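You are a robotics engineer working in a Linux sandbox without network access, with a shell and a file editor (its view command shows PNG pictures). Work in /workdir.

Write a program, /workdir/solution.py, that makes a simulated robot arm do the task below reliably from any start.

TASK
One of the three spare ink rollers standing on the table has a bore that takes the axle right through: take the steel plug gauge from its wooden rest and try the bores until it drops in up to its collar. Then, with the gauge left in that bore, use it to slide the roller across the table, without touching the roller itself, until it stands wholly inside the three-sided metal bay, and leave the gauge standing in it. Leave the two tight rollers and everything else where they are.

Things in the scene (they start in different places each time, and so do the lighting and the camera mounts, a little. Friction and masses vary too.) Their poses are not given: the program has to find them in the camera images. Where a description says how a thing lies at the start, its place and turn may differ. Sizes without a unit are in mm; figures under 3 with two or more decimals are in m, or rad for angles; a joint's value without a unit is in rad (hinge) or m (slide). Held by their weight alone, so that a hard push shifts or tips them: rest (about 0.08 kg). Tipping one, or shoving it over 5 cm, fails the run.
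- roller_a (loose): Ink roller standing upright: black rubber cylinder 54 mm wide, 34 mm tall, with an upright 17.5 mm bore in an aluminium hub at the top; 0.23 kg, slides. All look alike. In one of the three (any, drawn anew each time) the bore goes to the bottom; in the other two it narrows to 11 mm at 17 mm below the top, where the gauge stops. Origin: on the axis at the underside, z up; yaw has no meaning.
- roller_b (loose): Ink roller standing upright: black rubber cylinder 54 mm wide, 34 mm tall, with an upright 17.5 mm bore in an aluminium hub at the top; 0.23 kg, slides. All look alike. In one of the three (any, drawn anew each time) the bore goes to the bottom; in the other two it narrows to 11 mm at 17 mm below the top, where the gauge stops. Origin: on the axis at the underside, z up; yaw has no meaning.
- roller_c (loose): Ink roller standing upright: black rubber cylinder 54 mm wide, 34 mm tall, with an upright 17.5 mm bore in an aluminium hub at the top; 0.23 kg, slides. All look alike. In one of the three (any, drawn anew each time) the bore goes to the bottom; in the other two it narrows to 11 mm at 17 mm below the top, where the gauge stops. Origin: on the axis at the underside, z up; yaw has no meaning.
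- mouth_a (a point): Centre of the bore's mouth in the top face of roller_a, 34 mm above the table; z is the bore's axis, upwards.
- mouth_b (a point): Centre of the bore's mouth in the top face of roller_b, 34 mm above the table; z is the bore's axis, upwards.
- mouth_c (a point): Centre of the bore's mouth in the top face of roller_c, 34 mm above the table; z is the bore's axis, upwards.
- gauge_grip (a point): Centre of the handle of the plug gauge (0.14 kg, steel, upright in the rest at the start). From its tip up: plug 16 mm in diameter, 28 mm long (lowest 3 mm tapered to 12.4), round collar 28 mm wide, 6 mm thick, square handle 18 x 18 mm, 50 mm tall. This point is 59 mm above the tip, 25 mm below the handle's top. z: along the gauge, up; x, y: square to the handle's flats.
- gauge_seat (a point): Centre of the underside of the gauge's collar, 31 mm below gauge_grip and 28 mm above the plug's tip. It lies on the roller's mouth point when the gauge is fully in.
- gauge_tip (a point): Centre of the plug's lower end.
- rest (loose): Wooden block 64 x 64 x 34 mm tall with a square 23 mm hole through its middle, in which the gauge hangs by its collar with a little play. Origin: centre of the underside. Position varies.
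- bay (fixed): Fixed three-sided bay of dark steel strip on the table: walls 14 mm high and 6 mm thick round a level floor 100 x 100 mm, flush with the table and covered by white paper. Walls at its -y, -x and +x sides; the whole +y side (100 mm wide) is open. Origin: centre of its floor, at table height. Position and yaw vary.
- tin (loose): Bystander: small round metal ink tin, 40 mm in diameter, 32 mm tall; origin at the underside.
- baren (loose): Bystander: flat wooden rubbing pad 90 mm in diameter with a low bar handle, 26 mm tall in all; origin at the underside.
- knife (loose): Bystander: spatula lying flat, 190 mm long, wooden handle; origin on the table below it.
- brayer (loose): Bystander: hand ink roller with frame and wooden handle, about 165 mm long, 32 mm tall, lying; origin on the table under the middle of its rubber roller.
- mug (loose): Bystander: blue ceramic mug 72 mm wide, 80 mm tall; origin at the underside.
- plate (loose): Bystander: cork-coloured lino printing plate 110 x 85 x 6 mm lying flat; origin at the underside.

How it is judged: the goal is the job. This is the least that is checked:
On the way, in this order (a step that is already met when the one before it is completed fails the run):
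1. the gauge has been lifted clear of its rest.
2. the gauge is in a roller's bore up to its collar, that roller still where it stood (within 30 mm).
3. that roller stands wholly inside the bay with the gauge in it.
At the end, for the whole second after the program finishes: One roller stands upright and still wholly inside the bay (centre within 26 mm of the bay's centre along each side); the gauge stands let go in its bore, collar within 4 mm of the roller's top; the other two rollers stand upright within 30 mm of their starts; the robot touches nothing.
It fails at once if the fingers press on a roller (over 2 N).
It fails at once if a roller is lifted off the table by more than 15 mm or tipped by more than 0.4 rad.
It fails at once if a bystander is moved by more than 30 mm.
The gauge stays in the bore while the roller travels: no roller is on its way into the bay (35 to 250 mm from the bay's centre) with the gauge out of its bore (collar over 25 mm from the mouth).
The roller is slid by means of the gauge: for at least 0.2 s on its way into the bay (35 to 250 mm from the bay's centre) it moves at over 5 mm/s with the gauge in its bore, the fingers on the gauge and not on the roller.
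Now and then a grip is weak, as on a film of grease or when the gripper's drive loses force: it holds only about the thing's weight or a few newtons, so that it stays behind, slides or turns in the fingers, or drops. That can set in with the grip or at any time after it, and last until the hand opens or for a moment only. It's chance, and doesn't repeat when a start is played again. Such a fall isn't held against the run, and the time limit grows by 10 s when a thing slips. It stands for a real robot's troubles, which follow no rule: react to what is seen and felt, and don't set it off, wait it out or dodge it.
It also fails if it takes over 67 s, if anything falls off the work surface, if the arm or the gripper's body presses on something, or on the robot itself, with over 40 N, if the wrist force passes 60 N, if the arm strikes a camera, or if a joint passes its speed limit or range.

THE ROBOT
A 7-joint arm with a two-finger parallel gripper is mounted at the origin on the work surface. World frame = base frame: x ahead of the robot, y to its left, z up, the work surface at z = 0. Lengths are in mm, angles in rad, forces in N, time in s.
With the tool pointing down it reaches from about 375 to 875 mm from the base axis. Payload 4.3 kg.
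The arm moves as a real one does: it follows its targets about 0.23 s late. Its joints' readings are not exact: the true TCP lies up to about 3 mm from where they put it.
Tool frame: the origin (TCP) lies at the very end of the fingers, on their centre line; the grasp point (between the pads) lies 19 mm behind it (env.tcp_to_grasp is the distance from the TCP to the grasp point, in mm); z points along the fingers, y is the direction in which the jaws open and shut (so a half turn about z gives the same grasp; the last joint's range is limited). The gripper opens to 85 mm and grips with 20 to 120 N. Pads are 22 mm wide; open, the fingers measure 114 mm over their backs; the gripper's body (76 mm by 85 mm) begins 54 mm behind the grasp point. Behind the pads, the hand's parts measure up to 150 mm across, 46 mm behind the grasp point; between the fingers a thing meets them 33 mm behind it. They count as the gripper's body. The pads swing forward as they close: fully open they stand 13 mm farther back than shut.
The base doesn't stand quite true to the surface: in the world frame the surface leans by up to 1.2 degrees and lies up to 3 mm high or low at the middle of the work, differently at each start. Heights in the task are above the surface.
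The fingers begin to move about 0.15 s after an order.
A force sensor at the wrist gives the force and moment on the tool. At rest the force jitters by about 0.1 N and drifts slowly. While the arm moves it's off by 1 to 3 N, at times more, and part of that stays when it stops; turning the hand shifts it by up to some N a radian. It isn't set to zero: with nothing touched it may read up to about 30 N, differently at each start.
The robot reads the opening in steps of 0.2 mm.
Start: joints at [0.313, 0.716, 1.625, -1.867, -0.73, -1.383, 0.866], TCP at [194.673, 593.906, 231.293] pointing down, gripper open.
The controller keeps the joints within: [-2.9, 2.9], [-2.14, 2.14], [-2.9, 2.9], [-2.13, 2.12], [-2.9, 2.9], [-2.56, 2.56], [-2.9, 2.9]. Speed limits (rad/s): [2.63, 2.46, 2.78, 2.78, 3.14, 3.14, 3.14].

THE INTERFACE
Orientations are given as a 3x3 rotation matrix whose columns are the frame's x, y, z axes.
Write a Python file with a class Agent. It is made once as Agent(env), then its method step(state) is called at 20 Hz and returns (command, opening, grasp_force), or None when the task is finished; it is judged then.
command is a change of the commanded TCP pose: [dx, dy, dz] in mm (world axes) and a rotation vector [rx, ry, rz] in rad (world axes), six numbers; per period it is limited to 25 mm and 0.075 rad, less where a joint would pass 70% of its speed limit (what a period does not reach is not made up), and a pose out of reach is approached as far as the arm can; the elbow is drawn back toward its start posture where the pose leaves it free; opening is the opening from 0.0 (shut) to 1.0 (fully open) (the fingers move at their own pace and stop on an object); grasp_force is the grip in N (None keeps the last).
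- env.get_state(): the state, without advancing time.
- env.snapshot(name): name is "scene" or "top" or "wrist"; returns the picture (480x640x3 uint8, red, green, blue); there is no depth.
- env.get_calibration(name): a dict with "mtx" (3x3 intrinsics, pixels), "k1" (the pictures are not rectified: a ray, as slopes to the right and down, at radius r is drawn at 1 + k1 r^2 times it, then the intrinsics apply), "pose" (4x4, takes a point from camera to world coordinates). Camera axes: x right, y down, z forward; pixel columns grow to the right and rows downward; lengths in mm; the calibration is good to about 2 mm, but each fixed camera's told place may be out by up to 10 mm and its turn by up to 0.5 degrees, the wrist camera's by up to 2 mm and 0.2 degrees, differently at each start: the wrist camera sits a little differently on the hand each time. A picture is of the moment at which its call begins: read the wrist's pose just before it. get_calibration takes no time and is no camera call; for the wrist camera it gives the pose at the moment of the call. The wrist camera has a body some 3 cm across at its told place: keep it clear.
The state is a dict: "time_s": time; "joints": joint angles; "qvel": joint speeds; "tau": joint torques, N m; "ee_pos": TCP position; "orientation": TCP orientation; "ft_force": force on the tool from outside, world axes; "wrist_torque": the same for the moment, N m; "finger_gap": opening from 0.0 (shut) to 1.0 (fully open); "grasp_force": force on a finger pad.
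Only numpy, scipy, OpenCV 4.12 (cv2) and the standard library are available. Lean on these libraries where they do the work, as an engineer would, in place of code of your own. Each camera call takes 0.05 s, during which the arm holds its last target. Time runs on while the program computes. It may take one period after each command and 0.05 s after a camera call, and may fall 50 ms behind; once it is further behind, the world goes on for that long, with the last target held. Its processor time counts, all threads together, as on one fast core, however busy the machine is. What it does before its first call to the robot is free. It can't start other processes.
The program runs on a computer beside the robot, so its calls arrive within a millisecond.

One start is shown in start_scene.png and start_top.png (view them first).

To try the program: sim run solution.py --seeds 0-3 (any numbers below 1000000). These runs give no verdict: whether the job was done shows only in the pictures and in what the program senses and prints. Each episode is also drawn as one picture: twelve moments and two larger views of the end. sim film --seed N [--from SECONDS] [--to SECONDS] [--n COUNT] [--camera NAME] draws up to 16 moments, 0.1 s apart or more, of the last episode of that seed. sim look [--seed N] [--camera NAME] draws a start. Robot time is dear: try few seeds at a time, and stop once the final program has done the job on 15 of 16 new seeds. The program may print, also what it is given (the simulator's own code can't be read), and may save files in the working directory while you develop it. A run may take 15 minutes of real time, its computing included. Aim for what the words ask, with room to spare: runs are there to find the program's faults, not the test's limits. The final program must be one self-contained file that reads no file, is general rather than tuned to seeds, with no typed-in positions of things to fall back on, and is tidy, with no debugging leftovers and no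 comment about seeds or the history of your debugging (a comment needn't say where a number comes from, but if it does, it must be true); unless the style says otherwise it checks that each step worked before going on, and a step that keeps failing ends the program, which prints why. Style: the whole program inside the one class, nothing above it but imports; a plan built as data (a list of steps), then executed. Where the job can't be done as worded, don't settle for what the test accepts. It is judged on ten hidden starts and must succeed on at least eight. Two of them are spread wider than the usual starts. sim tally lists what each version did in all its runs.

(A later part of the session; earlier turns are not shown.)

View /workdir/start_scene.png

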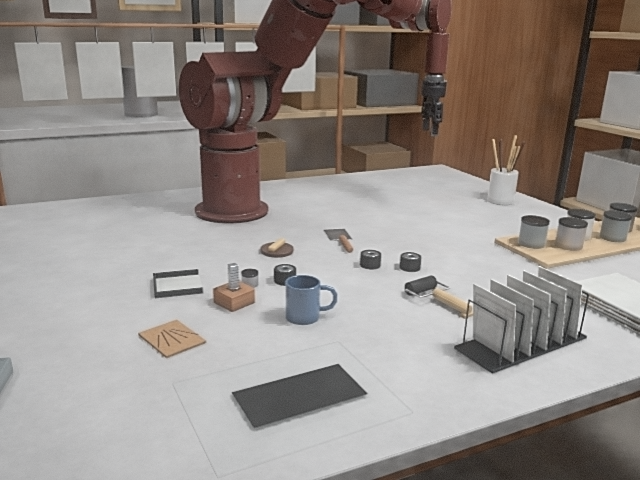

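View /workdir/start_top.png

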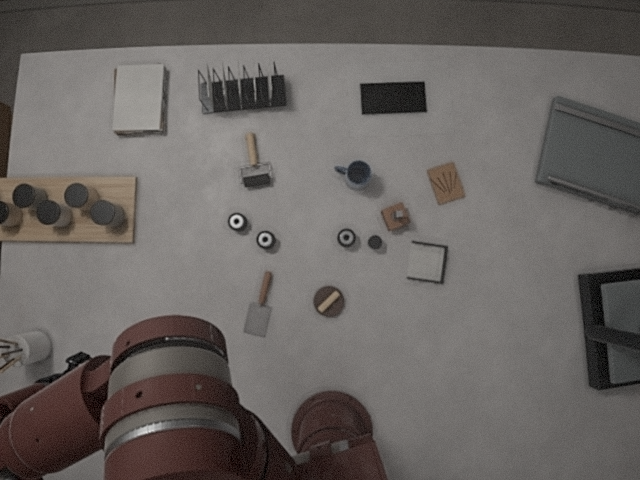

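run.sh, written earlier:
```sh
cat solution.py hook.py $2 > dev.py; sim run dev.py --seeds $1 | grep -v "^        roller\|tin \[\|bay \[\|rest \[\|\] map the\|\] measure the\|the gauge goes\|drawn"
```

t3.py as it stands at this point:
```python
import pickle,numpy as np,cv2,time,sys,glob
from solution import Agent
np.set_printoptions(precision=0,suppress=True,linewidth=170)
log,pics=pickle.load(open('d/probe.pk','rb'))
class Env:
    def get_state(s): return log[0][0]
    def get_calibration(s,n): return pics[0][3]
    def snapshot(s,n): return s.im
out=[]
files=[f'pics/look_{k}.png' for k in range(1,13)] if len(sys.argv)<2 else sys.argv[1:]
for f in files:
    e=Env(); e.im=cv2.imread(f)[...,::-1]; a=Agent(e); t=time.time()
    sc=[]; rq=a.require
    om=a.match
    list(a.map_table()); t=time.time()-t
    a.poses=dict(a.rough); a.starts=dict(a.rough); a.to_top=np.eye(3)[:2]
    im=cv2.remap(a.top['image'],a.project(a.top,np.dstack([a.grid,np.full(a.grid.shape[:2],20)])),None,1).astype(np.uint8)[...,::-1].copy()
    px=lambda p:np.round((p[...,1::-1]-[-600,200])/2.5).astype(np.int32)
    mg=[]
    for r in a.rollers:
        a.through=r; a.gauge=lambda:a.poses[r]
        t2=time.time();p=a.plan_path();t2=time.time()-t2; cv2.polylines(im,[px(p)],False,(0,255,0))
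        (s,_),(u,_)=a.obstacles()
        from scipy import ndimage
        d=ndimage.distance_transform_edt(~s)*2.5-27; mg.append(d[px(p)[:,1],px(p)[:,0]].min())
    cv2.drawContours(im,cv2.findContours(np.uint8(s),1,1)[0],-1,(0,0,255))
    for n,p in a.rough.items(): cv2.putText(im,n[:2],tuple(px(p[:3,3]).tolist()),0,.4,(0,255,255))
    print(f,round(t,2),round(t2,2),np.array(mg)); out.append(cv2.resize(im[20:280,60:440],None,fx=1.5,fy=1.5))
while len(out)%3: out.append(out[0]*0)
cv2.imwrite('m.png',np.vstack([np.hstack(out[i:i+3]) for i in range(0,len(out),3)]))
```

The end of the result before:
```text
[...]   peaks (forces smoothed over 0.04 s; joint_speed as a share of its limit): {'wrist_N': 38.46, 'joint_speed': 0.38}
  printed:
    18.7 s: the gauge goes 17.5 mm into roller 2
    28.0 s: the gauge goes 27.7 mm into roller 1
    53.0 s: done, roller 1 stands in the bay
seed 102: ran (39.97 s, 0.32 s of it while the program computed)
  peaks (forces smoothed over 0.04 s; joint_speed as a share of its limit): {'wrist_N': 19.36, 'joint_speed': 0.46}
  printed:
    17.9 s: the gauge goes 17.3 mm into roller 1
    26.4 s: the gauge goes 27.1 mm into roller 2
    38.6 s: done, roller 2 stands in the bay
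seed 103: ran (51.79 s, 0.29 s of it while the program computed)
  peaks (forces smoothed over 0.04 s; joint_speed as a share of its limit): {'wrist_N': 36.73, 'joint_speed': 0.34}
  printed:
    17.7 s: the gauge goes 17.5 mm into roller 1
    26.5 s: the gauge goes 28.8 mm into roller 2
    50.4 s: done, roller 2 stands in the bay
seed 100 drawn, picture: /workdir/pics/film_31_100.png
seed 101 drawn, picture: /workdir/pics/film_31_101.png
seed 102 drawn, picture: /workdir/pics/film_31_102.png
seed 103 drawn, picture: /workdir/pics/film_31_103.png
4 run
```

```bash
cd /workdir; sim film --seed 101 --from 28 --to 53 --n 16 --camera top; sim film --seed 103 --from 26.5 --to 50 --n 16 --camera wrist; sim look --seed 101 --camera top; sim look --seed 103 --camera top;  python3 t3.py pics/look_14.png pics/look_15.png 2>&1 | tail -3
```

```text
picture: /workdir/pics/part_5_101.png
picture: /workdir/pics/part_6_103.png
picture: /workdir/pics/look_14.png
picture: /workdir/pics/look_15.png
    (s,_),(u,_)=a.obstacles()
                ^^^^^^^^^^^
AttributeError: 'Agent' object has no attribute 'obstacles'
```

```bash
cd /workdir; sed -i 's/(s,_),(u,_)=a.obstacles()/s=a.clearances(r)[0]==0/; s/mg.append(d\[px(p)\[:,1\],px(p)\[:,0\]\].min())/mg+=[d[px(p)[:,1],px(p)[:,0]].min(),len(p)*5]/' t3.py; python3 t3.py pics/look_14.png pics/look_15.png
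```

View /workdir/m.png

View /workdir/pics/part_5_101.png

View /workdir/pics/part_6_103.png

```text
pics/look_14.png 0.88 0.26 [  17. 1340.   18. 1540.   18. 1050.]
pics/look_15.png 0.87 0.26 [  22.  305.   22. 1190.   22. 1365.]
```

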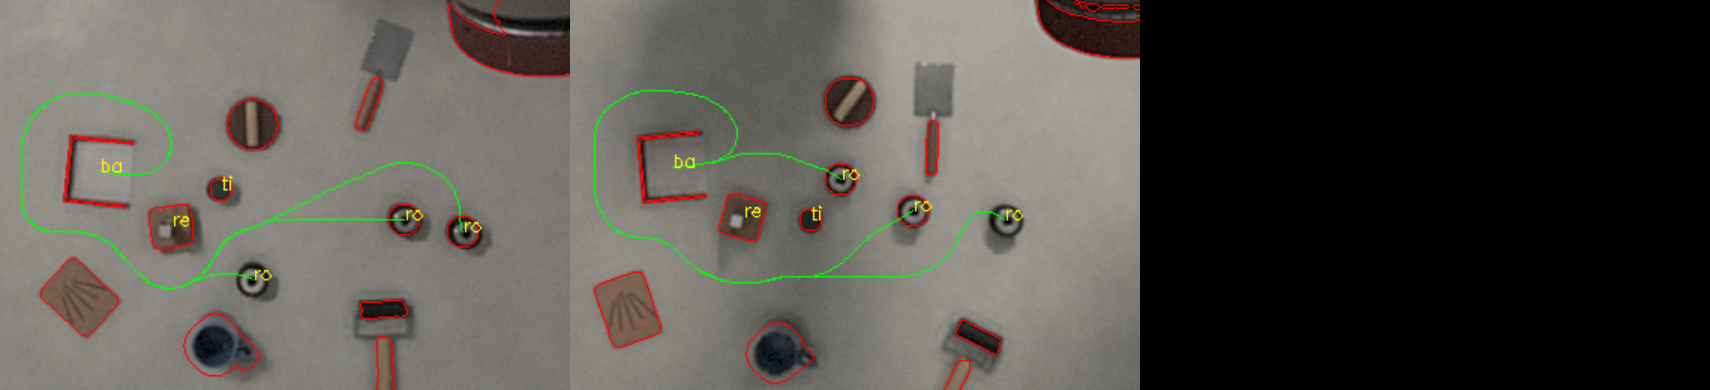

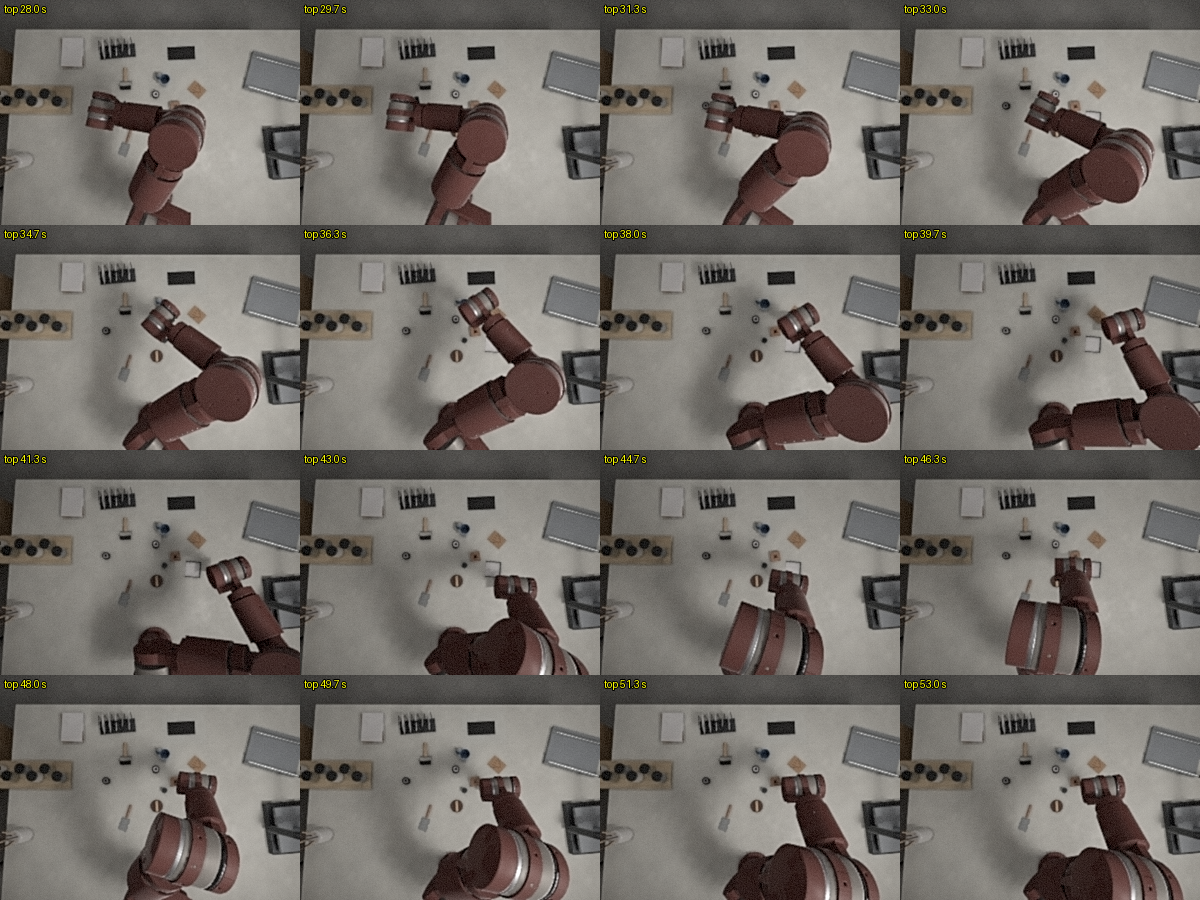

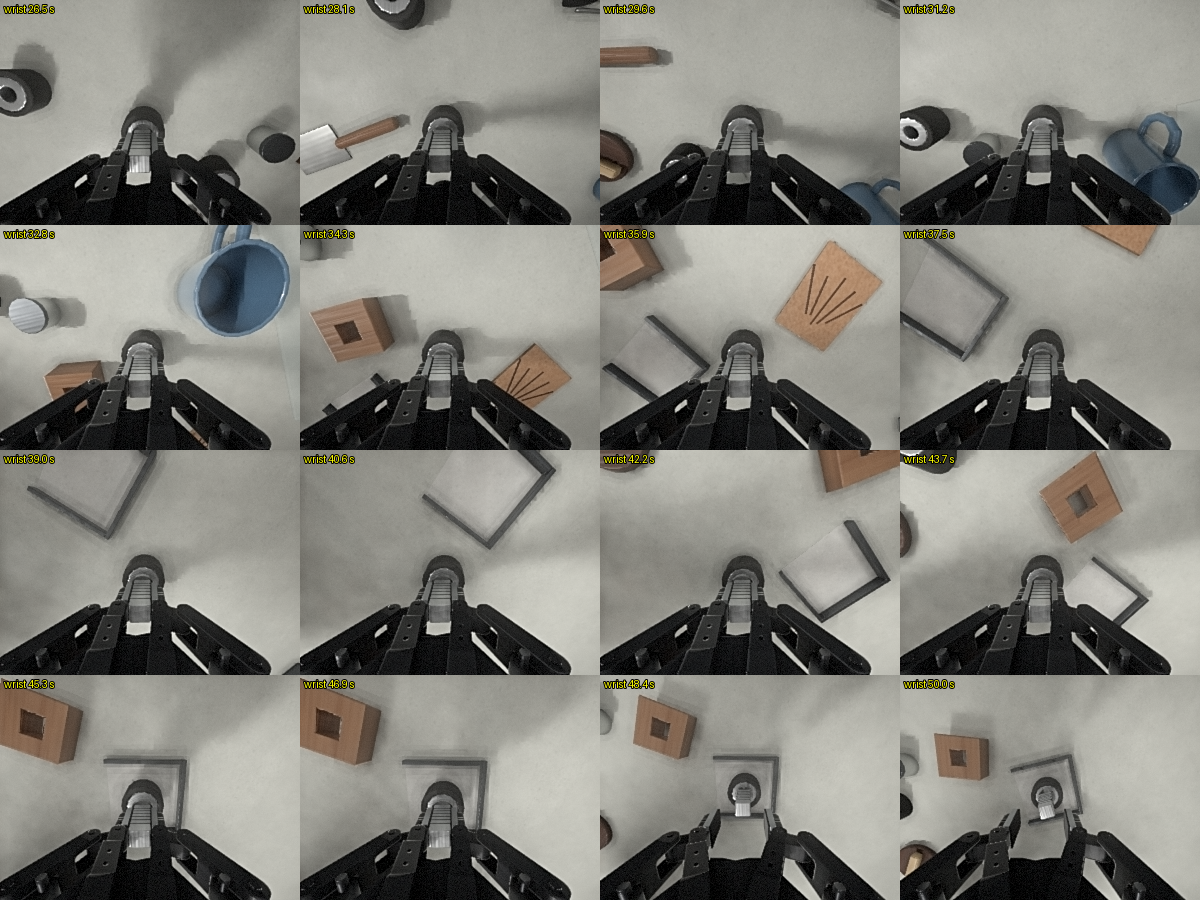

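```bash
cd /workdir && cat solution.py
```

```bash
cd /workdir && cat hook.py run.sh t3.py lg.py; ls pics | tail -40; sim tally | tail -30
```

```text
import cv2
import numpy as np
from scipy import ndimage, sparse
from scipy.sparse.csgraph import dijkstra
from scipy.spatial.transform import Rotation, Slerp


class Agent:
    """Finds the through-bored roller with the plug gauge and slides it into the bay.

    Lengths are in mm and poses are 4x4 matrices. A roller's and the rest's origin is the
    middle of the top face, the gauge's is the underside of its collar. Every step of the
    plan is a generator that yields one arm command per control period.
    """

    class Failed(Exception):
        """A step did not work."""

    PERIOD = 0.05
    TRIES = 5
    HEIGHT = 34.0                       # of the rollers and of the rest
    ROLLER_RADIUS = 27.0
    PLUG, TIGHT_DEPTH = 28.0, 17.0
    ENTERED_DEPTH, THROUGH_DEPTH = 12.0, 22.5       # beyond these the plug is in a bore, and right in
    GROOVES = (16, 22, 28, 34, 40, 46)  # dark rings on the handle, above the seat
    TCP_ABOVE_SEAT = 12.5
    HOVER = 52.0                        # carries the tip over the mug, or a sagging gauge over the rollers
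    FLOAT = 4.5                         # air under the collar, so that it does not brake the roller
    EASE = 3.0                          # how far the hand backs off from a touch
    GRIP_FORCE, TOUCH_FORCE, ENTRY_FORCE, JAM_FORCE = 50.0, 4.0, 12.0, 22.0
    OPEN, AJAR, FULL_GAP = 47.0, 30.0, 85.0         # gaps between the pads
    FAST, CARRY, SLIDE = 300.0, 180.0, 80.0         # speeds
    PROBING = ((3, 5, 12, 13.5, 19.5, 20.5, 23, 24.5),      # depths in the bore
               (9, 12, 12, 7, 7, 9, 9, 4))                  # and the speeds there
    TURN_RATE = 1.3
    LYING = 1.67                        # a fallen gauge's angle from upright: its collar props it up
    SLANT = 1.0                         # between hand and gauge while it is stood up again
    ELBOW_LIMIT = -2.13
    CELL = 2.5                          # of the table map
    DOWN = np.diag([1.0, -1.0, -1.0, 1.0])
    EITHER, DARK_INSIDE, BRIGHT_INSIDE, GROOVE, WOOD_INSIDE = 0, 1, -1, 2, 3      # kinds of edge

    def __init__(self, env):
        self.env = env
        self.rng = np.random.default_rng(0)
        self.grid = np.stack(np.meshgrid(np.arange(200, 950, self.CELL),
                                         np.arange(-600, 600, self.CELL), indexing="ij"), -1)
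        self.state = env.get_state()
        self.home = self.target = self.hand()
        self.mount = np.linalg.inv(env.get_calibration("wrist")["pose"]) @ self.hand()
        self.sent = []                  # recent commands and their times
        self.steady = 40                # periods since the arm may last have lost motion
        self.unloaded = self.state["ft_force"]      # the force reading with nothing touched
        self.opening = self.OPEN
        self.rollers = ["roller 1", "roller 2", "roller 3"]
        self.top = None                 # the top camera's view of the untouched table
        self.rough = {}                 # poses as the top camera gives them
        self.to_top = None              # takes a place on the table to where the top camera puts it
        self.poses = {}                 # poses as the wrist camera last measured them
        self.starts = {}                # where the rollers stand in the top view
        self.tight = []
        self.through = None             # the roller whose bore took the gauge
        self.socket = "rest"            # what the gauge last stood in
        self.grip = None                # the gauge in the tool frame while it is held
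        self.first_grip = None          # the same just after the fingers closed
        self.ideal_grip = self.frame((0, 0, self.TCP_ABOVE_SEAT)) @ self.DOWN
        # Each step: its name, its action, and the step to go back to if it fails.
        self.plan = [
            ("map the table", self.map_table, "map the table"),
            ("measure the things", self.measure_things, "map the table"),
            ("take the gauge", self.take_gauge, "take the gauge"),
            ("find the through bore", self.find_bore, "take the gauge"),
            ("slide the roller", self.slide_roller, "take the gauge"),
            ("seat the gauge", self.seat_gauge, "take the gauge"),
            ("let go", self.let_go, "let go"),
            ("check the result", self.check_result, "take the gauge"),
        ]
        self.commands = self.execute()

    def step(self, state):
        self.state = state
        command = next(self.commands, None)
        return None if command is None else (command, self.opening / self.FULL_GAP, self.GRIP_FORCE)

    def execute(self):
        names = [name for name, _, _ in self.plan]
        failures = dict.fromkeys(names, 0)
        index = 0
        while index < len(self.plan):
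            name, action, back_to = self.plan[index]
            try:
                yield from action()
                index += 1
            except self.Failed as reason:
                failures[name] += 1
                if failures[name] == self.TRIES:
                    print(f"giving up: '{name}' failed {self.TRIES} times, last: {reason}")
                    return
                print(f"{self.state['time_s']:.1f} s: '{name}' failed: {reason}")
                index = names.index(back_to)
        print(f"{self.state['time_s']:.1f} s: done, {self.through} stands in the bay")

    def require(self, condition, reason):
        if not condition:
            raise self.Failed(reason)

    # ---- Steps of the plan ----

    def map_table(self):
        """Find everything roughly in the top camera's picture."""
        if self.target is not self.home:
            yield from self.move(self.home, self.FAST)
            yield from self.wait(0.4)
        self.top = self.look("top", frames=3)
        shade, warmth = self.table_map(self.HEIGHT)
        radius = np.hypot(*self.stencil(35))
        hub = (radius > 9) & (radius < 19) | (radius > 27)
        found, taken = self.rough, []
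        for name in self.rollers:
            found[name] = self.match(name, shade, lambda yaw: hub, [0], self.HEIGHT, taken)
            taken.append(found[name])
        found["rest"] = self.match("rest", np.clip(warmth, 0, 0.3), self.rest_stencil,
                                   np.radians(range(0, 90, 10)), self.HEIGHT, taken)
        found["bay"] = self.match("bay", np.clip(self.table_map(8)[0], 0.6, 1), self.bay_stencil,
                                  np.radians(range(0, 360, 6)), 0, taken)
        found["tin"] = self.match("tin", shade + np.abs(warmth), lambda yaw: radius > 20, [0],
                                  32, taken + [found["rest"]], least=0)

    def measure_things(self):
        """Measure each thing with the wrist camera, and tie the top camera's map to them."""
        things = sorted(self.rollers, key=lambda name: -self.rough[name][1, 3])
        view, shift = None, np.zeros(3)
        for name in things + ["tin", "bay", "rest"]:
            guess = self.frame(shift) @ self.rough[name]
            column, row = (0, 0) if view is None else self.project(view, guess[:3, 3])
            if name == "rest" or not (150 < column < 480 and 70 < row < 250):
                lean = max(0, 610 - np.hypot(*guess[:2, 3])) / 480
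                view = yield from self.look_at(guess, 25, 190 - guess[2, 3], lean=lean)
            pose, quality = self.fit_thing(view, name, guess, 9, 4.5)
            seen = quality > (0.15 if name == "bay" else 0.3)
            self.require(seen or name == "tin", f"the wrist camera does not find {name}")
            self.poses[name] = pose if seen else guess
            if name in self.rollers:
                shift = pose[:3, 3] - self.rough[name][:3, 3]
        self.starts = {name: self.poses[name].copy() for name in self.rollers}
        marks = things + ["bay", "rest"]
        exact, rough = (np.array([poses[name][:2, 3] for name in marks]) for poses in (self.poses, self.rough))
        self.to_top = cv2.estimateAffinePartial2D(exact, rough, ransacReprojThreshold=15)[0]
        self.require(self.to_top is not None, "the two cameras disagree")

    def take_gauge(self):
        """Grip the gauge afresh where it stands, after setting it down or standing it up if need be."""
        gauge = yield from self.set_down()
        yield from self.open()
        route = []
        if gauge is None:
            yield from self.rise()
            gauge = yield from self.find_standing_gauge()
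            if gauge is None:
                yield from self.stand_gauge_up()
                gauge = yield from self.find_standing_gauge()
                self.require(gauge is not None, "the fallen gauge did not get back into the rest")
            route = [self.frame((0, 0, 52)) @ gauge]
        self.unloaded = self.state["ft_force"]
        yield from self.follow([pose @ np.linalg.inv(self.ideal_grip) for pose in route + [gauge]],
                               80, self.force_guard)
        yield from self.wait(0.2)
        yield from self.settle(1.5)
        yield from self.close()
        self.grip = self.ideal_grip
        self.measure_grip(self.look())
        self.first_grip = self.grip
        self.ideal_grip = self.frame((0, self.grip[1, 3], self.TCP_ABOVE_SEAT)) @ self.DOWN

    def find_bore(self):
        """Try the bores, nearest first, until the gauge drops in up to its collar."""
        while self.socket != self.through:
            left = [name for name in self.rollers if name not in self.tight]
            if not left:
                self.tight = []
                raise self.Failed("every bore stopped the gauge")
            name = self.through or self.nearest(left)
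            if name != self.socket:
                yield from self.lift_out()
            depth = yield from self.insert(name)
            print(f"{self.state['time_s']:.1f} s: the gauge goes {depth:.1f} mm into {name}")
            self.require(depth > self.ENTERED_DEPTH, "the gauge missed the bore")
            if depth > self.THROUGH_DEPTH:
                self.through = name
            else:
                self.through = None
                self.tight.append(name)
            self.require(not self.slipped(), "the gauge has slipped in the fingers")

    def slide_roller(self):
        """Push the roller along a free path, the pads' faces square to the way it goes.

        The table is not quite level, so the hand follows the roller's height as the wrist camera
        sees it, and rises further if the collar presses all the same.
        """
        def guard():
            nonlocal looked, ease
            self.poses[self.through][:2, 3] = self.gauge()[:2, 3]
            self.hold_guard()
            self.force_guard()
            if self.state["time_s"] > looked + 0.4:
                looked, ease = self.state["time_s"], ease / 2
                self.track_roller(self.look())
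            if self.load() > 1.5 * self.TOUCH_FORCE:
                ease = min(ease + 1, 6)
            return self.poses[self.through][2, 3] - level + self.grip[2, 3] - grip[2, 3] + ease

        path = self.plan_path()
        tangent = ndimage.gaussian_filter1d(np.gradient(path, axis=0), 4, axis=0, mode="nearest")
        bearings = np.arctan2(path[:, 1], path[:, 0])
        yaws = np.clip(np.unwrap(np.arctan2(tangent[:, 0], -tangent[:, 1])[::-1])[::-1],
                       bearings - 1.4, bearings + 1.4)
        yield from self.unload()
        looked, ease, grip, level = 0.0, 0.0, self.grip, self.poses[self.through][2, 3]
        route = [self.upright((*spot, level + self.FLOAT), yaw) @ np.linalg.inv(grip)
                 for spot, yaw in zip(path, yaws)]
        yield from self.follow(route, self.SLIDE, guard)
        yield from self.wait(0.4)
        self.track_roller(self.look())

    def seat_gauge(self):
        if self.load() < self.TOUCH_FORCE:
            self.unloaded = self.state["ft_force"]
        depth = yield from self.press()
        self.require(depth > self.THROUGH_DEPTH, "the gauge stops short of its collar")

    def let_go(self):
        yield from self.open()
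        yield from self.rise()

    def check_result(self):
        """See that the roller stands in the bay with the gauge in it."""
        gauge = yield from self.find_standing_gauge()
        self.require(gauge is not None and self.socket == self.through, "the gauge is not in the roller")
        offset = self.carry(np.linalg.inv(self.poses["bay"]), self.poses[self.through][:3, 3])[:2]
        self.require(np.abs(offset).max() < 16, "the roller is not wholly inside the bay")

    # ---- Handling the gauge ----

    def gauge(self):
        return self.hand() @ self.grip

    def depth(self, hand):
        """How far the held gauge's tip is below the top of its socket."""
        return self.poses[self.socket][2, 3] + self.PLUG - (hand @ self.grip)[2, 3]

    def gap(self):
        return self.state["finger_gap"] * self.FULL_GAP

    def holding(self):
        return 12 < self.gap() < 21

    def nearest(self, names):
        return min(names, key=lambda name: np.linalg.norm(self.poses[name][:2, 3] - self.hand()[:2, 3]))

    def close(self):
        self.opening = 0.0
        yield from self.wait(0.4)
        for _ in range(20):
            before = self.gap()
            yield from self.wait(0.1)
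            if abs(self.gap() - before) < 0.3:
                break
        self.require(self.holding(), "the fingers did not close on the gauge")

    def open(self, gap=OPEN):
        self.opening, self.grip = gap, None
        for _ in range(20):
            if self.gap() < gap - 4:
                yield self.servo(self.target)
        self.require(self.gap() >= gap - 4, "the fingers did not open")

    def rise(self):
        rise = self.poses[self.socket][2, 3] + 80 - self.target[2, 3]
        if rise > 0:
            yield from self.move(self.frame((0, 0, rise)) @ self.target, self.CARRY)

    def find_standing_gauge(self):
        """The gauge's pose in the nearest socket, turned to the flats that suit the arm, or None."""
        name = self.nearest(["rest", *self.rollers])
        if np.linalg.norm(self.poses[name][:2, 3] - self.hand()[:2, 3]) > 60:
            return None
        view = yield from self.look_at(self.poses[name], 5, 80)
        self.refit_socket(view, name)
        socket = self.poses[name]
        raised = [0] if name in ("rest", self.through) else [0, self.PLUG - self.TIGHT_DEPTH]
        gauge, _ = self.best(self.fit(view, self.standing_edges, self.upright(socket[:3, 3] + (0, 0, z), yaw),
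                                      (2, 2, 0.3, 0, 0, 0.15), 1.5)
                             for z in raised for yaw in np.arange(5) * np.pi / 10)
        bearing = np.arctan2(gauge[1, 3], gauge[0, 3])
        yaw = bearing + (self.yaw(gauge) - bearing + np.pi / 4) % (np.pi / 2) - np.pi / 4
        gauge = self.upright(gauge[:3, 3], yaw)
        view = yield from self.look_at(gauge, -8, 70, yaw)
        gauge, _ = self.best(self.fit(view, self.standing_edges, gauge @ self.frame((0, 0, 0), (0, 0, turn)),
< truncated lines 300-662 >
... np.float32(padded + 0.06 * np.ptp(image) * (-1) ** np.indices(padded.shape).sum(0))
        found = []
        for yaw in yaws:
            score = cv2.matchTemplate(padded, np.float32(stencil(yaw)), cv2.TM_CCOEFF_NORMED) * allowed
            found.append((score.max(), np.unravel_index(score.argmax(), score.shape), yaw))
        return max(found)

    def clearances(self, moving=None):
        """Maps of the distance to the nearest thing, and to what may be a thing or a shadow."""
        def offsets(pose):
            return np.moveaxis((self.grid - pose[:2, 3]) @ pose[:2, :2], 2, 0)

        shade, warmth = self.table_map(20, self.to_top)
        warmth = ndimage.gaussian_filter(warmth, 1)
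        x, y = offsets(self.poses["bay"])
        wall, from_tin = np.maximum(np.abs(x), -y), np.hypot(*offsets(self.poses["tin"]))
        from_rollers = np.min([np.hypot(*offsets(self.starts[name])) for name in self.rollers], axis=0)
        unknown = ~((wall < 66) & (y < 58) | (from_tin < 26) | (from_rollers < 38))
        rubber = np.median(shade[np.abs(from_rollers - 23) < 2])
        sure = ndimage.binary_opening((warmth > 0.12) | (shade < rubber + 0.05)) & unknown
        sure |= ndimage.binary_dilation(ndimage.binary_opening(warmth < -0.15) & unknown, iterations=6)
        sure |= (wall > 50) & (wall < 56) & (y < 50) | (from_tin < 20)
        sure |= np.abs(offsets(self.poses["rest"])).max(0) < 32
        for name in set(self.rollers) - {moving}:
            sure |= np.hypot(*offsets(self.poses[name])) < self.ROLLER_RADIUS
        unsure = ndimage.binary_opening(np.abs(shade - 1) > 0.14) & unknown
        return [ndimage.distance_transform_edt(~mask) * self.CELL for mask in (sure, unsure)]

    def plan_path(self):
        """The cheapest way to the bay's centre: short, in easy reach and wide of everything."""
        gap, doubtful_gap = (distance - self.ROLLER_RADIUS for distance in self.clearances(self.through))
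        cost = (1 + (np.maximum(np.abs(np.linalg.norm(self.grid, axis=2) - 640) - 150, 0) / 25) ** 2
                + 80 * np.exp(-np.maximum(gap, -15) / 6) + 1.2 * np.exp(-np.maximum(doubtful_gap, 0) / 6))
        cost, spots, gap = cost[::2, ::2], self.grid[::2, ::2].reshape(-1, 2), gap[::2, ::2].ravel()
        cells = np.arange(cost.size).reshape(cost.shape)
        origins = cells[2:-2, 2:-2].ravel()
        hops = [(i, j) for i in range(-2, 3) for j in range(-2, 3) if np.gcd(i, j) == 1]
        ends = np.concatenate([origins + i * cost.shape[1] + j for i, j in hops])
        origins, lengths = np.tile(origins, len(hops)), np.repeat(np.hypot(*np.transpose(hops)), len(origins))
        graph = sparse.csr_matrix((lengths * (cost.flat[origins] + cost.flat[ends]), (origins, ends)),
                                  (cost.size, cost.size))
        start, goal = self.gauge()[:2, 3], self.poses["bay"][:2, 3]
        cell, last = (np.linalg.norm(spots - spot, axis=1).argmin() for spot in (start, goal))
        onward = dijkstra(graph, indices=last, return_predecessors=True)[1]
        chain = [cell]
        while onward[chain[-1]] >= 0:
            chain.append(onward[chain[-1]])
        self.require(chain[-1] == last and gap[chain[3:]].min(initial=0) > -8, "there is no free way into the bay")
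        path = np.vstack([start, spots[chain[1:-1]], goal])
        run = np.r_[0, np.cumsum(np.linalg.norm(np.diff(path, axis=0), axis=1))]
        even = np.linspace(0, run[-1], int(run[-1] / 5) + 2)
        path = np.column_stack([np.interp(even, run, axis) for axis in path.T])
        padded = np.pad(path, ((12, 12), (0, 0)), mode="reflect", reflect_type="odd")
        return ndimage.gaussian_filter1d(padded, 2.5, axis=0)[12:-12]

    # ---- Fitting edge models to pictures ----

    def look(self, camera="wrist", frames=1):
        view = dict(self.env.get_calibration(camera))
        view["image"] = sum(self.env.snapshot(camera).astype(np.float32) for _ in range(frames)) / frames
        return view

    def fit_thing(self, view, name, guess, spread, rise):
        """Fit a thing whose guessed place and height are uncertain by `spread` and `rise`."""
        model, turn = {"rest": (self.rest_edges, 0.12), "bay": (self.bay_edges, 0.06),
                       "tin": (self.tin_edges, 0)}.get(name, (self.roller_edges, 0))
        coarse = self.fit(view, model, guess, (spread, spread, rise, 0, 0, turn), 3)
        return self.best([coarse, self.fit(view, model, coarse[0], (2.5, 2.5, 0.7 * rise, 0, 0, turn / 3), 1.2)])

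    def refit_socket(self, view, name):
        """Update a socket's pose. Slanted views of the rest's shiny sides misjudge its height."""
        rise, least = (0, 0.15) if name == "rest" else (2.5, 0.35)
        for spread in (5, 12, 18):
            pose, quality = self.fit_thing(view, name, self.poses[name], spread, rise)
            if quality > least and abs(pose[2, 3] - self.poses[name][2, 3]) < 7:
                self.poses[name] = pose
                return
        raise self.Failed(f"cannot find {name} where it was")

    @staticmethod
    def best(fits):
        return max(fits, key=lambda result: result[1])

    def fit(self, view, model, pose, spread, blur):
        """Move a model from a guessed pose onto its edges in a picture; returns pose and quality.

        `spread` is the guess's uncertainty along and about its own axes. A random search on the
        blurred picture finds the edges, and least squares on the sharp one pins them down.
        """
        spread = np.array(spread, float)
        free = spread > 0

        def place(points, moves):
            turns = Rotation.from_rotvec(moves[:, 3:]).as_matrix()
            return self.project(view, self.carry(pose, points @ turns.transpose(0, 2, 1) + moves[:, None, :3]))

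        def edges_at(move):
            edges = model(self.carry(np.linalg.inv(pose @ self.frame(move[:3], move[3:])), view["pose"][:3, 3]))
            along = (place(edges[:, :3] + edges[:, 3:6], move[None]) - place(edges[:, :3], move[None]))[0]
            across = along[:, ::-1] * np.float32([-1, 1]) / (np.linalg.norm(along, axis=1, keepdims=True) + 1e-6)
            return edges[:, :3], across, edges[:, 6]

        for sigma in (blur, 0.7):
            if sigma not in view:
                view[sigma] = cv2.GaussianBlur(view["image"], (0, 0), sigma)
        move, cov = np.zeros(6), np.diag(spread ** 2)
        points, across, kind = edges_at(move)
        for count in (int(250 * blur) + 100, 200, 150, 100):
            moves = self.rng.multivariate_normal(move, cov, count) * free
            contrast = self.contrast(view[blur], place(points, moves), across * (blur + 0.5), kind)
            score = (contrast / (contrast + 25)).mean(1) - 0.003 * ((moves[:, free] / spread[free]) ** 2).sum(1)
            best = moves[np.argsort(-score)[:count // 14]]
            cov = 0.7 * (best - move).T @ (best - move) / len(best)
            move = best.mean(0)
        points, across, kind = edges_at(move)
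        nudges = np.diag(spread / 10)[free]
        for reach in (3, 2, 1.5, 1.5, 1.5):
            pixels = place(points, np.vstack([move, move + nudges]))
            shifts = np.linspace(-reach, reach, 25, dtype=np.float32)
            contrast = self.contrast(view[0.7], pixels[0] + shifts[:, None, None] * across, across * 1.1, kind)
            miss, peak = shifts[contrast.argmax(0)], contrast.max(0)
            weight = peak / (peak + 15) * (1 - (miss / reach) ** 2) ** 2
            slopes = ((pixels[1:] - pixels[0]) * across).sum(-1) * 10
            move[free] += spread[free] * np.linalg.solve(slopes * weight @ slopes.T + np.eye(len(slopes)),
                                                         slopes * weight @ miss - move[free] / spread[free])
        return pose @ self.frame(move[:3], move[3:]), weight.mean()

    def contrast(self, image, pixels, across, kind):
        """How strongly each kind of edge shows at its pixel."""
        inner, middle, outer = (cv2.remap(image, pixels + k * across, None, cv2.INTER_LINEAR,
                                          borderMode=cv2.BORDER_REPLICATE) for k in (-1, 0, 1))
        step, grey = outer - inner, np.float32([1 / 3] * 3)
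        return np.maximum(0, np.select(
            [kind == self.EITHER, kind == self.GROOVE, kind == self.WOOD_INSIDE],
            [np.sqrt(step ** 2 @ grey), (inner + outer - 2 * middle - np.abs(step) / 2) @ grey,
             2 * (step[..., 2] - step[..., 0])], kind * (step @ grey)))

    def groove_contrast(self, view, gauge):
        """How dark each groove shows on the handle's +x face, if the gauge has this pose."""
        points = np.array([[(9, y, z) for y in range(-6, 7)] for z in self.GROOVES])
        pixels, higher = (self.project(view, self.carry(gauge, points + (0, 0, z))) for z in (0, 1))
        across = (higher - pixels) / np.linalg.norm(higher - pixels, axis=2, keepdims=True)
        return np.max([np.median(self.contrast(view["image"], pixels + shift * across, 1.6 * across,
                                               np.array(self.GROOVE)), axis=1)
                       for shift in (-1, -0.5, 0, 0.5, 1)], axis=0)

    # An edge model lists, for an eye in the thing's frame, rows of (point, direction, kind).

    def roller_edges(self, eye):
        top, foot = (self.circle(26.6, z, self.DARK_INSIDE) for z in (0, -self.HEIGHT))
        near = top[:, :2] @ eye[:2] > 26.6 ** 2
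        return np.vstack([self.circle(18.9, 0, self.BRIGHT_INSIDE), top[~near], foot[near],
                          self.circle(9, 0, self.DARK_INSIDE)[::2]])

    def pushed_edges(self, eye):
        """The part of a roller that the hand and the gauge in its bore leave in sight."""
        edges = self.roller_edges(eye)
        radius = np.hypot(edges[:, 0], edges[:, 1])
        return edges[(radius > 15) & (edges[:, 0] > np.where(radius > 20, -6, 8))]

    def tin_edges(self, eye):
        return self.circle(20, 0, self.EITHER)

    def rest_edges(self, eye):
        return self.outline([(32, 32), (-32, 32), (-32, -32), (32, -32)], -self.HEIGHT, 0, eye, self.WOOD_INSIDE)

    def bay_edges(self, eye):
        corners = [(-56, 50), (-56, -56), (56, -56), (56, 50), (50, 50), (50, -50), (-50, -50), (-50, 50)]
        return self.outline(corners, 0, 14, eye, self.DARK_INSIDE)

    def standing_edges(self, eye):
        return self.gauge_edges(eye, lambda points: points[..., 2] < 1.6)

    def lying_edges(self, eye):
        return self.gauge_edges(eye, lambda points: False)

    def held_edges(self, gauge):
        """What the fingers leave in sight: the handle's front and top, the collar and the plug."""
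        def model(eye):
            edges = self.gauge_edges(eye, lambda points:
                                     self.carry(gauge, points)[..., 2] < self.poses[self.socket][2, 3])
            x, z = edges[:, 0], edges[:, 2]
            return np.vstack([edges[(z < 0) | (z <= 6) & (x > 9)],
                              self.line((9, 8.9, 6), (9, 8.9, 56), self.BRIGHT_INSIDE, 16),
                              self.line((9, -8.9, 56), (9, -8.9, 6), self.BRIGHT_INSIDE, 16),
                              *(self.line((x, -8, z), (x, 8, z), self.EITHER, 8) for x, z in ((9, 6), (9, 56), (-9, 56))),
                              *(self.line((9, -8, z), (9, 8, z), self.GROOVE, 8) for z in self.GROOVES)])
        return model

    def gauge_edges(self, eye, hidden):
        side = np.array([-eye[1], eye[0]]) / np.hypot(*eye[:2])
        edges = [self.circle(radius, z, self.EITHER) for radius, z in ((13.8, 6), (13.8, 0), (7.9, -25))]
        edges += [self.line((*side * s, -25), (*side * s, 0), self.EITHER, 6) for s in (-8, 8)]
        edges += [self.line((x, y, 6), (x, y, 56), self.EITHER, 10) for x in (-9, 9) for y in (-9, 9)]
        edges += [self.square(9, 56, self.EITHER, 8)]
        grooves = np.vstack([self.square(9, z, self.GROOVE, 4) for z in self.GROOVES])
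        edges += [grooves[grooves[:, [4, 3]] @ (eye[:2] * (1, -1)) > 30]]
        edges = np.vstack(edges)
        rays = eye - edges[:, :3]
        rays /= np.linalg.norm(rays, axis=1, keepdims=True)
        points = edges[:, None, :3] + rays[:, None] * np.geomspace(1.5, 70, 16)[:, None]
        x, y, z = np.moveaxis(np.dstack([np.abs(points[..., :2]), points[..., 2]]), -1, 0)
        solid = ((np.hypot(x, y) < np.where(z > 0, 13.6, 7.7)) & (z > -25) & (z < 5.9)
                 | (np.maximum(x, y) < 8.95) & (z > 5) & (z < 55.9))
        return edges[~(solid | hidden(points)).any(1)]

    def outline(self, corners, foot, top, eye, kind):
        """The silhouette of an upright prism whose corners run anticlockwise."""
        edges = []
        for a, b in zip(np.roll(corners, 1, 0), np.array(corners)):
            z = foot if (b - a) @ (a[1] - eye[1], eye[0] - a[0]) > 0 else top
            edges.append(self.line((*a, z), (*b, z), kind, 2 + int(np.linalg.norm(b - a) / 6)))
        return np.vstack(edges)

    def square(self, half, z, kind, count):
        corners = [(half, half, z), (-half, half, z), (-half, -half, z), (half, -half, z)]
        return np.vstack([self.line(corners[i - 1], corners[i], kind, count) for i in range(4)])

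    @staticmethod
    def line(start, end, kind, count):
        along = np.subtract(end, start)
        points = np.linspace(start, end, count + 2)[1:-1]
        return np.hstack([points, np.tile([*along / np.linalg.norm(along), kind], (count, 1))])

    @staticmethod
    def circle(radius, z, kind):
        angles = np.linspace(0, 2 * np.pi, 32, endpoint=False)
        cos, sin, one = np.cos(angles), np.sin(angles), np.ones(32)
        return np.column_stack([radius * cos, radius * sin, z * one, -sin, cos, 0 * one, kind * one])

    # ---- Geometry ----

    @staticmethod
    def frame(position, turn=(0, 0, 0)):
        pose = np.eye(4)
        pose[:3, :3] = Rotation.from_rotvec(turn).as_matrix()
        pose[:3, 3] = position
        return pose

    def pitch(self, angle):
        return self.frame((0, 0, 0), (0, angle, 0))

    def upright(self, position, yaw=None):
        """A pose with z up and x at a yaw, by default pointing away from the robot's base."""
        return self.frame(position, (0, 0, np.arctan2(position[1], position[0]) if yaw is None else yaw))

    @staticmethod
    def yaw(pose):
        return np.arctan2(pose[1, 0], pose[0, 0])

    @staticmethod
    def difference(pose, origin):
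        turn = Rotation.from_matrix(pose[:3, :3] @ origin[:3, :3].T)
        return np.r_[pose[:3, 3] - origin[:3, 3], turn.as_rotvec()]

    @staticmethod
    def carry(pose, points):
        return points @ pose[:3, :3].T + pose[:3, 3]

    @staticmethod
    def project(view, points):
        local = (points - view["pose"][:3, 3]) @ view["pose"][:3, :3]
        slopes = local[..., :2] / local[..., 2:]
        slopes *= 1 + view["k1"] * np.minimum((slopes ** 2).sum(-1, keepdims=True), 2)
        return np.float32(slopes * np.diag(view["mtx"])[:2] + view["mtx"][:2, 2])
```

```text

import pickle,os,time as _t
np.set_printoptions(precision=2,suppress=True,linewidth=170)
Base=Agent
class Agent(Base):
    def __init__(s,env):
        super().__init__(env); s.log=[]; s.fits=[]; s.views=[]; s.last=None
        s.plan=[(n,s.wrap(n,a),b) for n,a,b in s.plan]
    def wrap(s,n,a):
        def f():
            print(f"[{s.state['time_s']:.1f}] {n}")
            try: yield from a()
            except s.Failed:
                s.dump(); raise
        return f
    def dump(s):
        key='%.0f_%.0f'%tuple(s.rough['rest'][:2,3]); print('log',key)
        pickle.dump((s.log,s.views,s.fits),open(f'd/run_{key}.pk','wb'))
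    def look(s,*a,**k):
        v=super().look(*a,**k); v['t']=s.state['time_s']; v['n']=len(s.views); s.views.append({k:(np.uint8(x) if k=='image' else x) for k,x in v.items()}); return v
    def fit(s,view,model,pose,spread,blur):
        p,q=super().fit(view,model,pose,spread,blur)
        e=model(s.carry(np.linalg.inv(p),view['pose'][:3,3]))
        s.fits.append((view['n'],model.__name__,p,q,s.project(view,s.carry(p,e[:,:3])))); return p,q
    def fit_thing(s,view,name,*a):
        p,q=super().fit_thing(view,name,*a); VERB and print('   ',name,p[:3,3],round(q,2)); return p,q
    def measure_grip(s,view,search=True):
        n=len(s.fits)
        try: super().measure_grip(view,search)
        finally:
            if VERB and s.grip is not None: print(f"    [{s.state['time_s']:.1f}] grip",s.grip[:3,3],round(s.grip[0,2],3),np.array([f[3] for f in s.fits[n:]]),round(s.gap(),1))
    def groove_contrast(s,v,g):
        c=super().groove_contrast(v,g)
        if VERB and (s.grip is None or c.min()<12): print(f"    [{s.state['time_s']:.1f}] grooves",c.round(),g[:3,3])
        return c
    def slide_roller(s):
        n=len(s.log); s.gaps=[]
        try: yield from super().slide_roller()
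        finally:
            F=np.array([x[0]['ft_force']-s.unloaded for x in s.log[n+10:]])
            if len(F): print(f"    [{s.state['time_s']:.1f}] push: lateral max %.1f median %.1f, up max %.1f min %.1f"%(np.hypot(*F[:,:2].T).max(),np.median(np.hypot(*F[:,:2].T)),F[:,2].max(),F[:,2].min()),'gaps',np.array(s.gaps).round(1)[::2])
    def track_roller(s,v):
        super().track_roller(v); s.gaps.append((v['pose']@s.mount@s.grip)[2,3]-s.poses[s.through][2,3])
    def press(s,*a,**k):
        n=len(s.log); r=yield from super().press(*a,**k)
        L=s.log[n:]; F=np.array([x[0]['ft_force']-s.unloaded for x in L]); E=np.array([x[0]['ee_pos']-x[2][:3,3] for x in L])
        VERB and print('    press %.1f'%r,'before stop',np.abs(F[:-3]).max(0) if len(F)>3 else '','xy err',np.abs(E[:30,:2]).max(0),'end load %.1f'%s.load()); return r
    def step(s,st):
        try: r=super().step(st)
        except Exception:
            import traceback; traceback.print_exc(); print(traceback.format_exc()); r=None
        s.log.append((st,r,s.target))
        if r is None:
            w=[l[0]['time_s'] for l in s.log if l[1] and l[1][1]==0 and 16<l[0]['finger_gap']*85<18.3 and l[0]['grasp_force']<35]; print('weak',len(w),np.array(w[:1]+w[-1:]))
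            key='%.0f_%.0f'%tuple(s.rough['rest'][:2,3])
            try: print('bay offset',s.carry(np.linalg.inv(s.poses['bay']),s.poses[s.through][:3,3]),'moved',[round(float(np.linalg.norm(s.poses[n][:2,3]-s.starts[n][:2,3])),1) for n in s.rollers])
            except Exception: pass
            s.dump()
        return r
VERB=1
cat solution.py hook.py $2 > dev.py; sim run dev.py --seeds $1 | grep -v "^        roller\|tin \[\|bay \[\|rest \[\|\] map the\|\] measure the\|the gauge goes\|drawn"
import pickle,numpy as np,cv2,time,sys,glob
from solution import Agent
np.set_printoptions(precision=0,suppress=True,linewidth=170)
log,pics=pickle.load(open('d/probe.pk','rb'))
class Env:
    def get_state(s): return log[0][0]
    def get_calibration(s,n): return pics[0][3]
    def snapshot(s,n): return s.im
out=[]
files=[f'pics/look_{k}.png' for k in range(1,13)] if len(sys.argv)<2 else sys.argv[1:]
for f in files:
    e=Env(); e.im=cv2.imread(f)[...,::-1]; a=Agent(e); t=time.time()
    sc=[]; rq=a.require
    om=a.match
    list(a.map_table()); t=time.time()-t
    a.poses=dict(a.rough); a.starts=dict(a.rough); a.to_top=np.eye(3)[:2]
    im=cv2.remap(a.top['image'],a.project(a.top,np.dstack([a.grid,np.full(a.grid.shape[:2],20)])),None,1).astype(np.uint8)[...,::-1].copy()
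    px=lambda p:np.round((p[...,1::-1]-[-600,200])/2.5).astype(np.int32)
    mg=[]
    for r in a.rollers:
        a.through=r; a.gauge=lambda:a.poses[r]
        t2=time.time();p=a.plan_path();t2=time.time()-t2; cv2.polylines(im,[px(p)],False,(0,255,0))
        s=a.clearances(r)[0]==0
        from scipy import ndimage
        d=ndimage.distance_transform_edt(~s)*2.5-27; mg+=[d[px(p)[:,1],px(p)[:,0]].min(),len(p)*5]
    cv2.drawContours(im,cv2.findContours(np.uint8(s),1,1)[0],-1,(0,0,255))
    for n,p in a.rough.items(): cv2.putText(im,n[:2],tuple(px(p[:3,3]).tolist()),0,.4,(0,255,255))
    print(f,round(t,2),round(t2,2),np.array(mg)); out.append(cv2.resize(im[20:280,60:440],None,fx=1.5,fy=1.5))
while len(out)%3: out.append(out[0]*0)
cv2.imwrite('m.png',np.vstack([np.hstack(out[i:i+3]) for i in range(0,len(out),3)]))
import pickle,sys,numpy as np
np.set_printoptions(precision=2,suppress=True,linewidth=190)
log,views,fits=pickle.load(open(f'd/run_{sys.argv[1]}.pk','rb'))
k=int(sys.argv[4]) if len(sys.argv)>4 else 1
for st,r,T in log[::k]:
    if float(sys.argv[2])<=st['time_s']<=float(sys.argv[3]) and r: print('%.2f'%st['time_s'],T[:3,3],st['ee_pos']-T[:3,3],r[0][:3],st['ft_force']-log[0][0]['ft_force'],'%.1f %.0f'%(st['finger_gap']*85,st['grasp_force']),st['joints'][[2,3,6]])
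film_23_4.png
film_23_6.png
film_23_7.png
film_27_11.png
film_27_4.png
film_27_8.png
film_27_9.png
film_2_0.png
film_31_100.png
film_31_101.png
film_31_102.png
film_31_103.png
film_3_0.png
film_5_0.png
film_5_1.png
film_6_0.png
film_8_0.png
film_8_1.png
look_1.png
look_10.png
look_11.png
look_12.png
look_13.png
look_14.png
look_15.png
look_2.png
look_3.png
look_4.png
look_5.png
look_6.png
look_7.png
look_8.png
look_9.png
part_0_0.png
part_1_4.png
part_2_5.png
part_3_4.png
part_4_4.png
part_5_101.png
part_6_103.png
versions 1-2: 2 runs
version 3, probe2.py: 1 runs, on seeds 0; peak wrist force 12 N, highest fall 0 mm
version 4, dev.py: 2 runs, on seeds 0-1; peak wrist force 63 N, highest fall 0 mm
version 5, dev.py: 1 runs, on seeds 0; peak wrist force 70 N, highest fall 0 mm
version 6, dev.py: 2 runs, on seeds 0-1; peak wrist force 40 N, highest fall 0 mm
version 7, dev.py: 2 runs, on seeds 0-1; peak wrist force 65 N, highest fall 0 mm
version 8, dev.py: 3 runs, on seeds 1-3; peak wrist force 28 N, highest fall 0 mm
version 9, devd.py: 2 runs, on seeds 4-5; peak wrist force 60 N, highest fall 70 mm
version 10, devd.py: 2 runs, on seeds 4-5; peak wrist force 63 N, highest fall 60 mm
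version 11, devd.py: 2 runs, on seeds 4,6; peak wrist force 64 N, highest fall 68 mm
version 12, dev.py: 4 runs, on seeds 4,6-7,10; peak wrist force 64 N, highest fall 1 mm
version 13, dev.py: 4 runs, on seeds 4,8-9,11; peak wrist force 24 N, highest fall 1 mm
version 14, solution.py as it stands: 4 runs, on seeds 100-103; peak wrist force 38 N, highest fall 0 mm
```

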